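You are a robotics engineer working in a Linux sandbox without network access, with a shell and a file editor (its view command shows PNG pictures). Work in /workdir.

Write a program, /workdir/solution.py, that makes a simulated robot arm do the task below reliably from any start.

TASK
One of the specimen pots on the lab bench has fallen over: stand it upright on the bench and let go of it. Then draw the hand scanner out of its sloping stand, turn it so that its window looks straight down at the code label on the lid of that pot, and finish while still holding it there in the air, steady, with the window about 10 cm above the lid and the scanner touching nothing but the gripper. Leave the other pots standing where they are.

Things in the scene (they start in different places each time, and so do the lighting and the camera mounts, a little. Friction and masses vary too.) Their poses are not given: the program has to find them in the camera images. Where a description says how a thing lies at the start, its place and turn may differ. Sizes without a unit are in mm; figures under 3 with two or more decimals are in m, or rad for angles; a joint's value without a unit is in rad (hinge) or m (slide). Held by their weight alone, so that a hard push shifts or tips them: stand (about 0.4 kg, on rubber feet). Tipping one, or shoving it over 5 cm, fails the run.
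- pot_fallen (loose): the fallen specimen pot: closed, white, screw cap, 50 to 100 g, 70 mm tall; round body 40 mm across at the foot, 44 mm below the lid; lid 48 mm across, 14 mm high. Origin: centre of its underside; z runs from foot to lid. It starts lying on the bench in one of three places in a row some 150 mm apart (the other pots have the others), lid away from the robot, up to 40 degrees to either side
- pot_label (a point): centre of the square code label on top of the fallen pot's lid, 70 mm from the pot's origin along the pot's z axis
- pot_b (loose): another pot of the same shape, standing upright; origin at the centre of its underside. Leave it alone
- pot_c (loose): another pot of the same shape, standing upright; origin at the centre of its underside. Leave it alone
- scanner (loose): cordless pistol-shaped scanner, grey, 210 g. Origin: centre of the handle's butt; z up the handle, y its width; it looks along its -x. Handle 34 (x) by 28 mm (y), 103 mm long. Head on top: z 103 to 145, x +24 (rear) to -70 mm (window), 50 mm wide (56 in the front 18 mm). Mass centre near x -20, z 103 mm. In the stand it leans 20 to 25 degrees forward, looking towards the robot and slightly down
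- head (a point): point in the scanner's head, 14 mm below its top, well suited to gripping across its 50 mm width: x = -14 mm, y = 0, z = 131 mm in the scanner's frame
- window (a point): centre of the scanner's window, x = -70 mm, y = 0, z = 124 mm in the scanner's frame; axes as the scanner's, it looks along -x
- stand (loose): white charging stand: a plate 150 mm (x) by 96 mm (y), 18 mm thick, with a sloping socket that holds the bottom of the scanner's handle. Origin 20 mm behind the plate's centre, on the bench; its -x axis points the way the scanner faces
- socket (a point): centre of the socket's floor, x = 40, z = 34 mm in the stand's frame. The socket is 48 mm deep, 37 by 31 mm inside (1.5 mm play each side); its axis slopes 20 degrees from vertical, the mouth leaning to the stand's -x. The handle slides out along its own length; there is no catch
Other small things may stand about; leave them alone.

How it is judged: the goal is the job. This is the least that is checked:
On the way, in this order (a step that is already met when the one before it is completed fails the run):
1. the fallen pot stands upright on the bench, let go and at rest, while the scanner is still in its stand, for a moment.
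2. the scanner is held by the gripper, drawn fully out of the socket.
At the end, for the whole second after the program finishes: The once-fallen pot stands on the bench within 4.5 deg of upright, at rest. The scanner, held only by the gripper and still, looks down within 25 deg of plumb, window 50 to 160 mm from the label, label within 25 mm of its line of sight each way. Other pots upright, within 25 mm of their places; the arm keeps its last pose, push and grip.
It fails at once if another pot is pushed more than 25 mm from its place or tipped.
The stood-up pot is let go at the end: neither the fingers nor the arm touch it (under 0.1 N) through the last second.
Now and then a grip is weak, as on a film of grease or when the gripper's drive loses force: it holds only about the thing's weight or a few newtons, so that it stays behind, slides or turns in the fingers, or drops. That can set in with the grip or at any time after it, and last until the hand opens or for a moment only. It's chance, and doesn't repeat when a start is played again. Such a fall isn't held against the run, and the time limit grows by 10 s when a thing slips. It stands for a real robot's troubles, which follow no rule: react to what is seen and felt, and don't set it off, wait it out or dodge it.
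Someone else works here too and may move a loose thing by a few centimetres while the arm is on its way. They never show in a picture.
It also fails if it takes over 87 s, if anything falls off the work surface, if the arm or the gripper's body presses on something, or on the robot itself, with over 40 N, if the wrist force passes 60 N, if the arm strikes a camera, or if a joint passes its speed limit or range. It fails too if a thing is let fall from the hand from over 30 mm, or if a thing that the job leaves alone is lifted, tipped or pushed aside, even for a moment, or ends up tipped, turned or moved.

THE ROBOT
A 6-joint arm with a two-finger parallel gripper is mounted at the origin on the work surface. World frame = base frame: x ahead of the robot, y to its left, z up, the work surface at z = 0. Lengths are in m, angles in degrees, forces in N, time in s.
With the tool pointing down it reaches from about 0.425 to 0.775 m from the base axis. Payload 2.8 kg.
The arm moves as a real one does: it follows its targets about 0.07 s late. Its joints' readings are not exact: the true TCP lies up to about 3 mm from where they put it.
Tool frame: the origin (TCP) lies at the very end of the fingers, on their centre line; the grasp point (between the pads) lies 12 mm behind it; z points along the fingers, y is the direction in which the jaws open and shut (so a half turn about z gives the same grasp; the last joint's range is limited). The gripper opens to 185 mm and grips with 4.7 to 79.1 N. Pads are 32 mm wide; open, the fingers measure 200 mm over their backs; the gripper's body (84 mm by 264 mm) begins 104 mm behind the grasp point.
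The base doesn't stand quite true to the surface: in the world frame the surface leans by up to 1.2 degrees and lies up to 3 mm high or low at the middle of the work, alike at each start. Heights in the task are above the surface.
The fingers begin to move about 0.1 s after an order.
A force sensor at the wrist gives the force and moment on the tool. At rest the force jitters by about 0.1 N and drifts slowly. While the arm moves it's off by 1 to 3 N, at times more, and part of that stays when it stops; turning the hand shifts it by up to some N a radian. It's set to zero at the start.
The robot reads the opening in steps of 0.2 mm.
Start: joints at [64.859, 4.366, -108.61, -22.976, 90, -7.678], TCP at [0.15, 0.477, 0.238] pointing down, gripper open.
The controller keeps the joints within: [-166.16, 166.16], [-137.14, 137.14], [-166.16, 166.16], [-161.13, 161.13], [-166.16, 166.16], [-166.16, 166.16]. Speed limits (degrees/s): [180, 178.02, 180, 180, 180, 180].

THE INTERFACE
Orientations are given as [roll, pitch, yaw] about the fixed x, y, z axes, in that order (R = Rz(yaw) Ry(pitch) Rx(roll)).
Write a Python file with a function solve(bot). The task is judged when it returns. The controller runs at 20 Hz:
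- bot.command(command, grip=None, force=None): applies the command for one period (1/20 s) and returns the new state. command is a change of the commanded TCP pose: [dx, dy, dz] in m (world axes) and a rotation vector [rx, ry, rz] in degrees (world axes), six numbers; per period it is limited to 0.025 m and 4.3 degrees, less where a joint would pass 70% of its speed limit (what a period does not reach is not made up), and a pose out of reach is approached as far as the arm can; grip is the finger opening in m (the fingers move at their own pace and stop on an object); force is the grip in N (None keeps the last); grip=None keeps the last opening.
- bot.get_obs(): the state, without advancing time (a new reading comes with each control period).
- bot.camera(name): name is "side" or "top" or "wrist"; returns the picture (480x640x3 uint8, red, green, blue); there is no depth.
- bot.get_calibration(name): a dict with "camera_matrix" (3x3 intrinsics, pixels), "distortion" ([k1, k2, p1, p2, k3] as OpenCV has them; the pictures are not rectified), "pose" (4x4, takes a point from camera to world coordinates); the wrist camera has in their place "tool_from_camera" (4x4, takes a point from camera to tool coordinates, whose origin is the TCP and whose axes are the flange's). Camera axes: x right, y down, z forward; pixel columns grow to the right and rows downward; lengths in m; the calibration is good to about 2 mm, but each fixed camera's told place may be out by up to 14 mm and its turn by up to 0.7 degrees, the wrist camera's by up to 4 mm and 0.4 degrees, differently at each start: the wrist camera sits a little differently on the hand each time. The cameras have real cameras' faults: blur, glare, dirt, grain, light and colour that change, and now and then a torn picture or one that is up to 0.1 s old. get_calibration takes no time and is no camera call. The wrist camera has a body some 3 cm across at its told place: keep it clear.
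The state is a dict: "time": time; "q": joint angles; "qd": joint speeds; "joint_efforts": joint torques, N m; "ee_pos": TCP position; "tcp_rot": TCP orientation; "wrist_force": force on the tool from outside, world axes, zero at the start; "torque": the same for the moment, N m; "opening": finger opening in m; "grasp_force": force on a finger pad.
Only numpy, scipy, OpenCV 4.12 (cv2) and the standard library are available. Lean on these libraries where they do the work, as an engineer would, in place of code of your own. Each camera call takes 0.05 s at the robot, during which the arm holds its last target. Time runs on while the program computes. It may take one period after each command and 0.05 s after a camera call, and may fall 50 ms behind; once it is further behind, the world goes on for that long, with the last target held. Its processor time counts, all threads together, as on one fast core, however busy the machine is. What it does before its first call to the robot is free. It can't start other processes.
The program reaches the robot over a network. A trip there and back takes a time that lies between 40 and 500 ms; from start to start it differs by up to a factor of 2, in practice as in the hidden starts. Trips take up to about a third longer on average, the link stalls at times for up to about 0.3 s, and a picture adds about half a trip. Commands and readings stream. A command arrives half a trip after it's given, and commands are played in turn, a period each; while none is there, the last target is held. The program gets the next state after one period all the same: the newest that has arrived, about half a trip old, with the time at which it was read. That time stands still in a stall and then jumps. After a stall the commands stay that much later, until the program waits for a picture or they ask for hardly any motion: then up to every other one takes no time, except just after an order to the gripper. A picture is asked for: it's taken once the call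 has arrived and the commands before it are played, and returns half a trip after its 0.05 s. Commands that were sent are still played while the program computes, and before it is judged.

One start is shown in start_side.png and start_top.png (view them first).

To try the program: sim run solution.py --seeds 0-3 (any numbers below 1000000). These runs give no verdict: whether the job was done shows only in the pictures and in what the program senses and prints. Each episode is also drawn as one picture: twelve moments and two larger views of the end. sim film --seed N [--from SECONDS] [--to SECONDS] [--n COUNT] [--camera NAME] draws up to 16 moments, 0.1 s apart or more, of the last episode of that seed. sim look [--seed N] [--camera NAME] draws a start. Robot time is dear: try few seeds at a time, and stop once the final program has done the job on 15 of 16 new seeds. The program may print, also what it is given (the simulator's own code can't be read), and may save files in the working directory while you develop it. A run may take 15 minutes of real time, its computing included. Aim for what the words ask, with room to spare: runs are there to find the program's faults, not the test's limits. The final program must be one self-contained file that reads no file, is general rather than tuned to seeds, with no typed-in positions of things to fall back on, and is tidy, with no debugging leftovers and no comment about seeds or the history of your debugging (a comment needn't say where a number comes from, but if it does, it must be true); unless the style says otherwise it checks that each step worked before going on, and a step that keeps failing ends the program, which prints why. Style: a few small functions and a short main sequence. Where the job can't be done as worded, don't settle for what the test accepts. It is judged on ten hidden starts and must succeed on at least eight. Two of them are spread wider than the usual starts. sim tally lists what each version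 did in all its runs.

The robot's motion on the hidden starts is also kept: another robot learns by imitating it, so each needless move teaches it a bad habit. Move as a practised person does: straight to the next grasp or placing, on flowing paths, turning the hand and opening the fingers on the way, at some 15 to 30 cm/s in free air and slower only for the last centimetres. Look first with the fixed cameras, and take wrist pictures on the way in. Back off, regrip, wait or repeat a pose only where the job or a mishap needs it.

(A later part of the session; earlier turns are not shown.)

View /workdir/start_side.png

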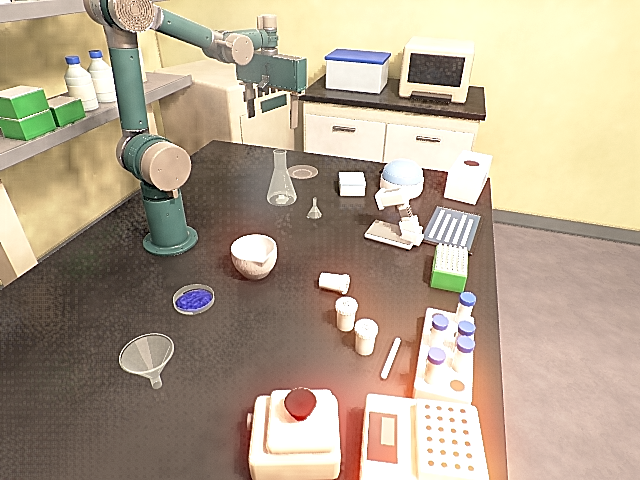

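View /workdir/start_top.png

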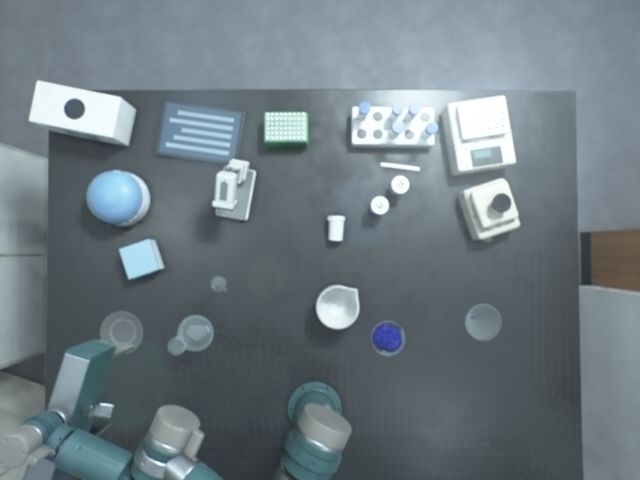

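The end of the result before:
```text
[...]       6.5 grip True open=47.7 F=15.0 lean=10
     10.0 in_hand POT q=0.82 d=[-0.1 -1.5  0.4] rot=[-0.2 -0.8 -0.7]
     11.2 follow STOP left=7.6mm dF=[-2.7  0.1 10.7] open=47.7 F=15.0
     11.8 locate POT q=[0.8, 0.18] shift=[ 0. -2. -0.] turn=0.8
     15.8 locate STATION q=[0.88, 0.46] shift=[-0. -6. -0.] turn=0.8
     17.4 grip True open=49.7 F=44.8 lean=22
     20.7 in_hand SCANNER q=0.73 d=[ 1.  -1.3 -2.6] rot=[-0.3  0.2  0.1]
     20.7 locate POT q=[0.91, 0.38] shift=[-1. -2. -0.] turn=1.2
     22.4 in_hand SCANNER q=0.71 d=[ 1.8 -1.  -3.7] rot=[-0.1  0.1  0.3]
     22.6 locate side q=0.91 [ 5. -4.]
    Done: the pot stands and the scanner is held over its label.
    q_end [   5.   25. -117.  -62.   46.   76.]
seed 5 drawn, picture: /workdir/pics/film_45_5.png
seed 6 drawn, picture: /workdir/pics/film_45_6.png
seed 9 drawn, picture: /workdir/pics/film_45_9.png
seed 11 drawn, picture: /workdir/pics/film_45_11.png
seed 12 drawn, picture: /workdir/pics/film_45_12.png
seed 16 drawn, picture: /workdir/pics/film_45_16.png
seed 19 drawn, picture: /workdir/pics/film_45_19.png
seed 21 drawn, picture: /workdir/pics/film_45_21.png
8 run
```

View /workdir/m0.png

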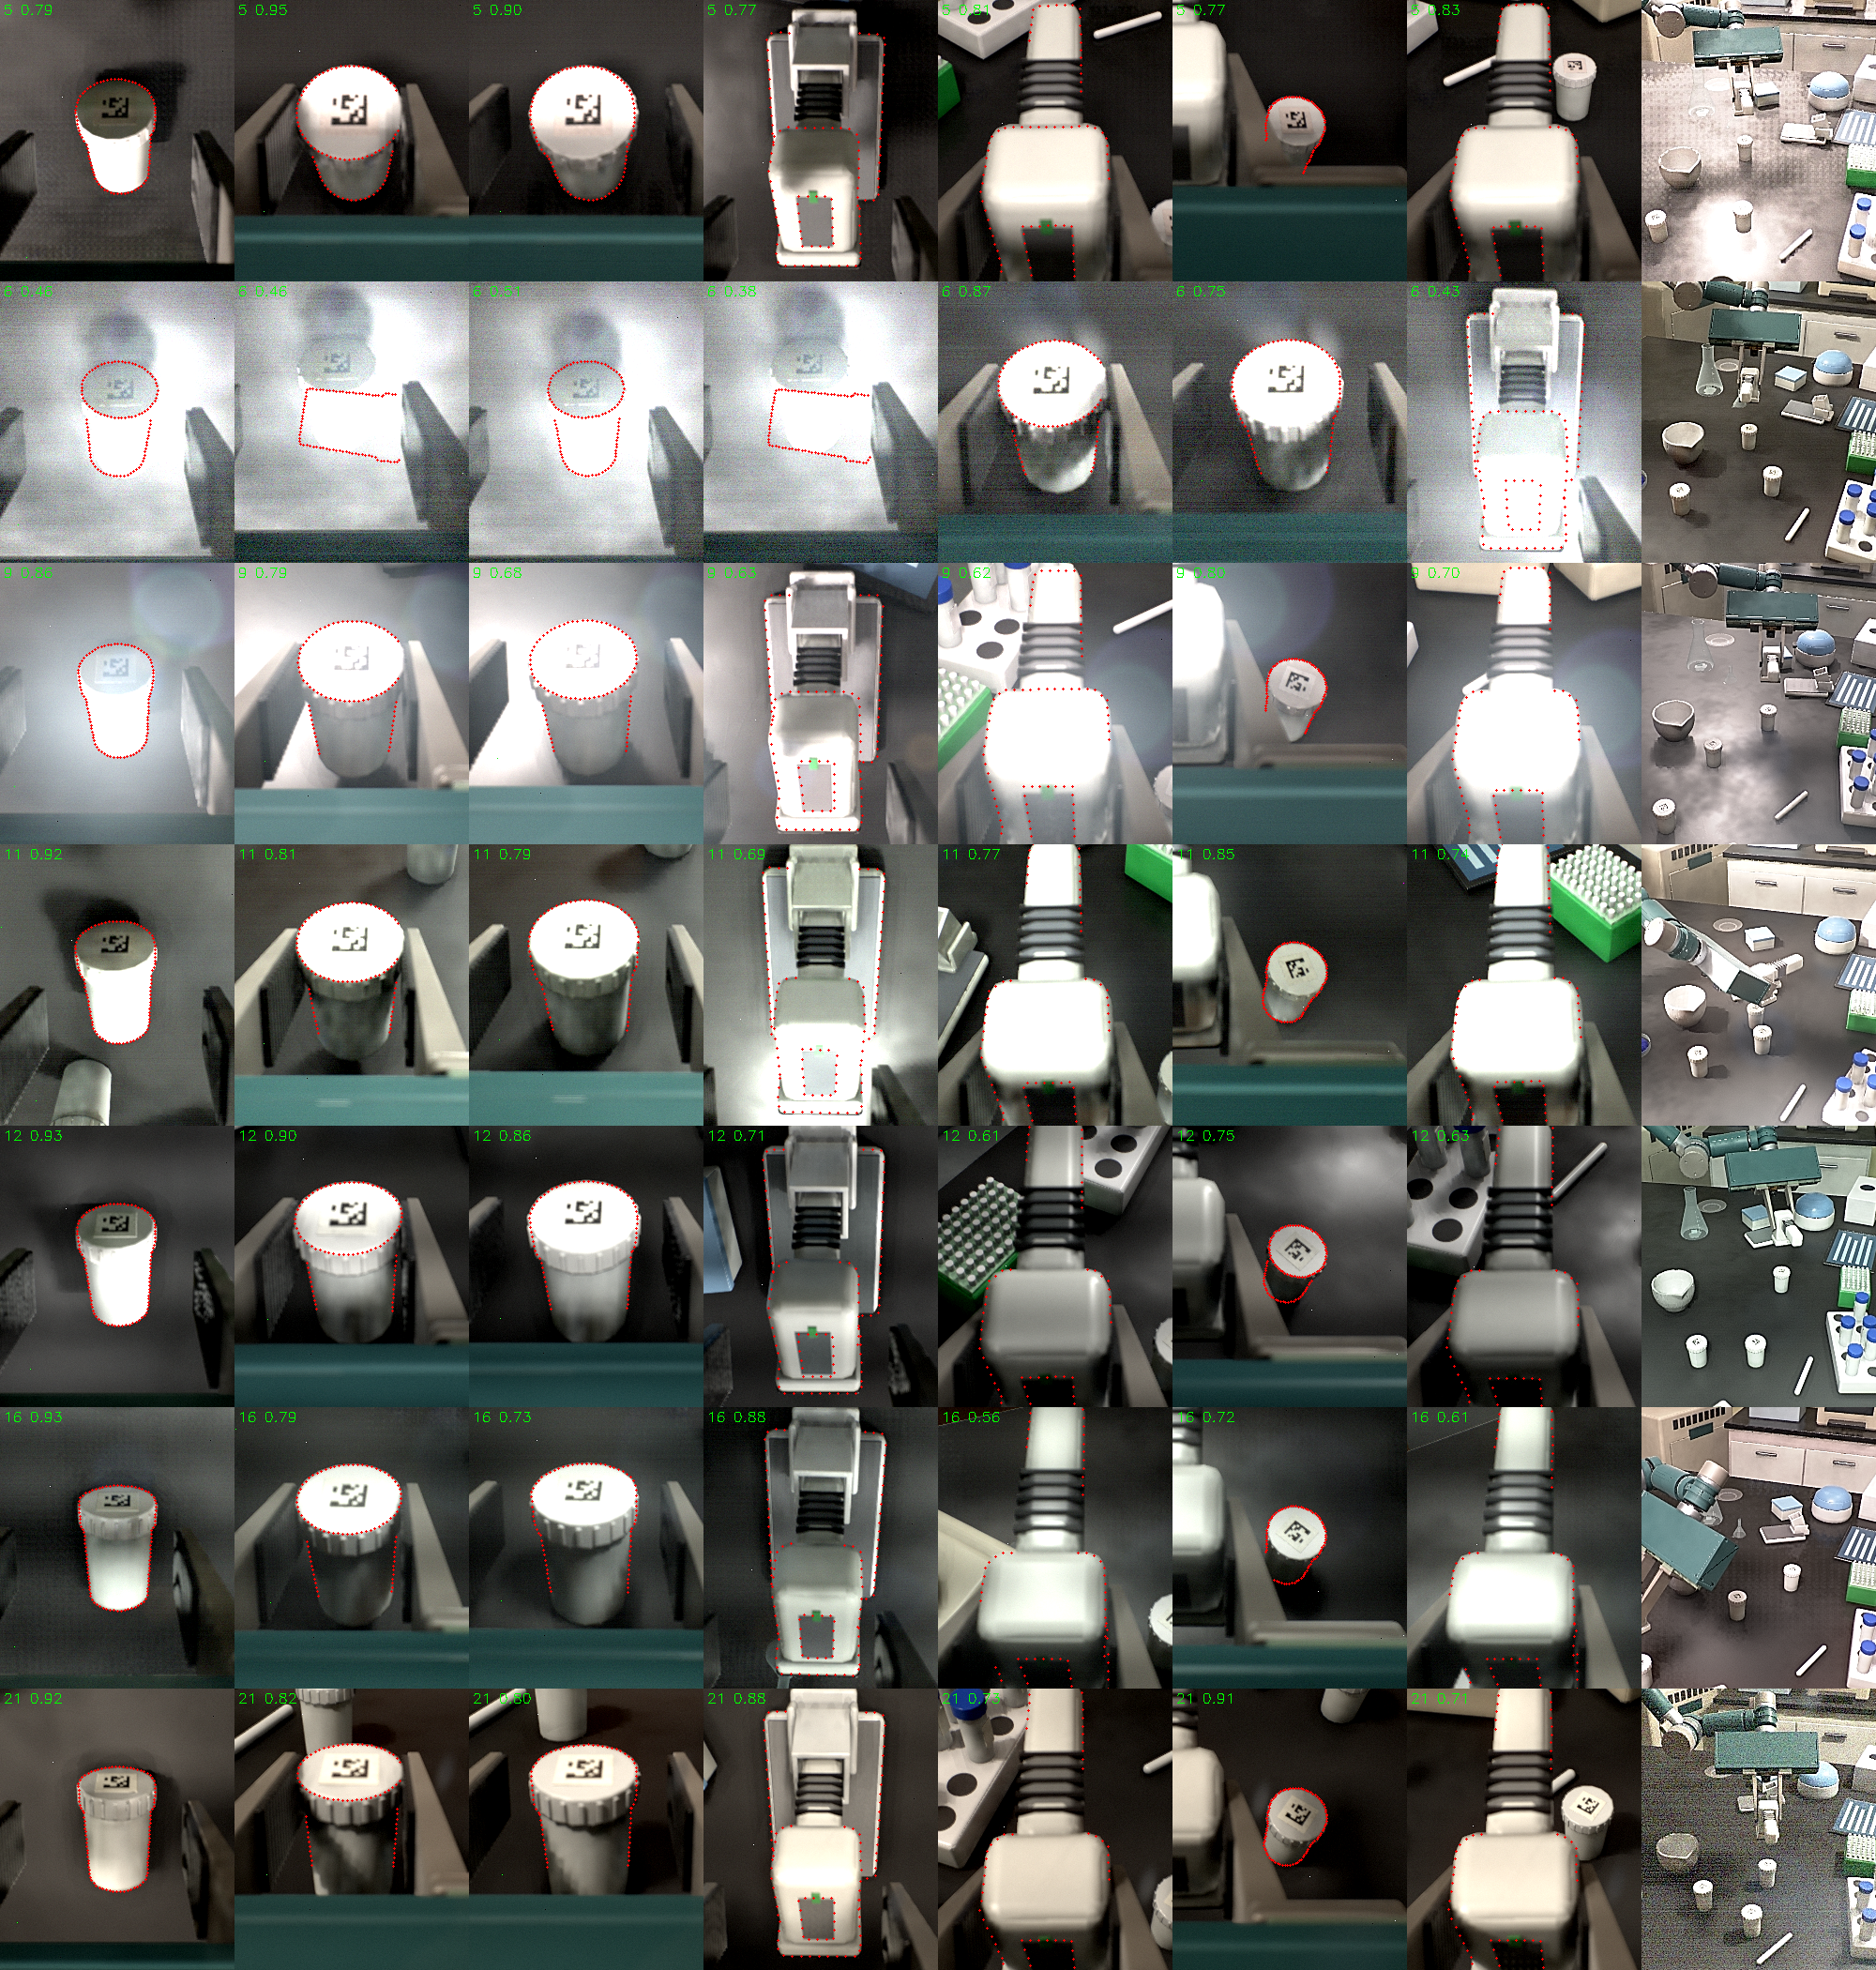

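```bash
cd /workdir; mv d/R16.pkl d/R19.pkl; sed -i 's|r.seed (\\d+): .\*?REC (\\S+).|r"seed (\\d+): (?:(?!seed \\d).)*?REC (\\S+)"|' go.py; grep findall go.py; sim film --seed 16 --from 4.9 --to 5.6 --n 4 --camera wrist;  sim film --seed 16 --from 4.9 --to 5.6 --n 4 --camera side
```

View /workdir/pics/film_45_16.png

```text
for s,n in re.findall(r"seed (\d+): (?:(?!seed \d).)*?REC (\S+)",out,re.S):
picture: /workdir/pics/part_0_16.png
picture: /workdir/pics/part_1_16.png
```

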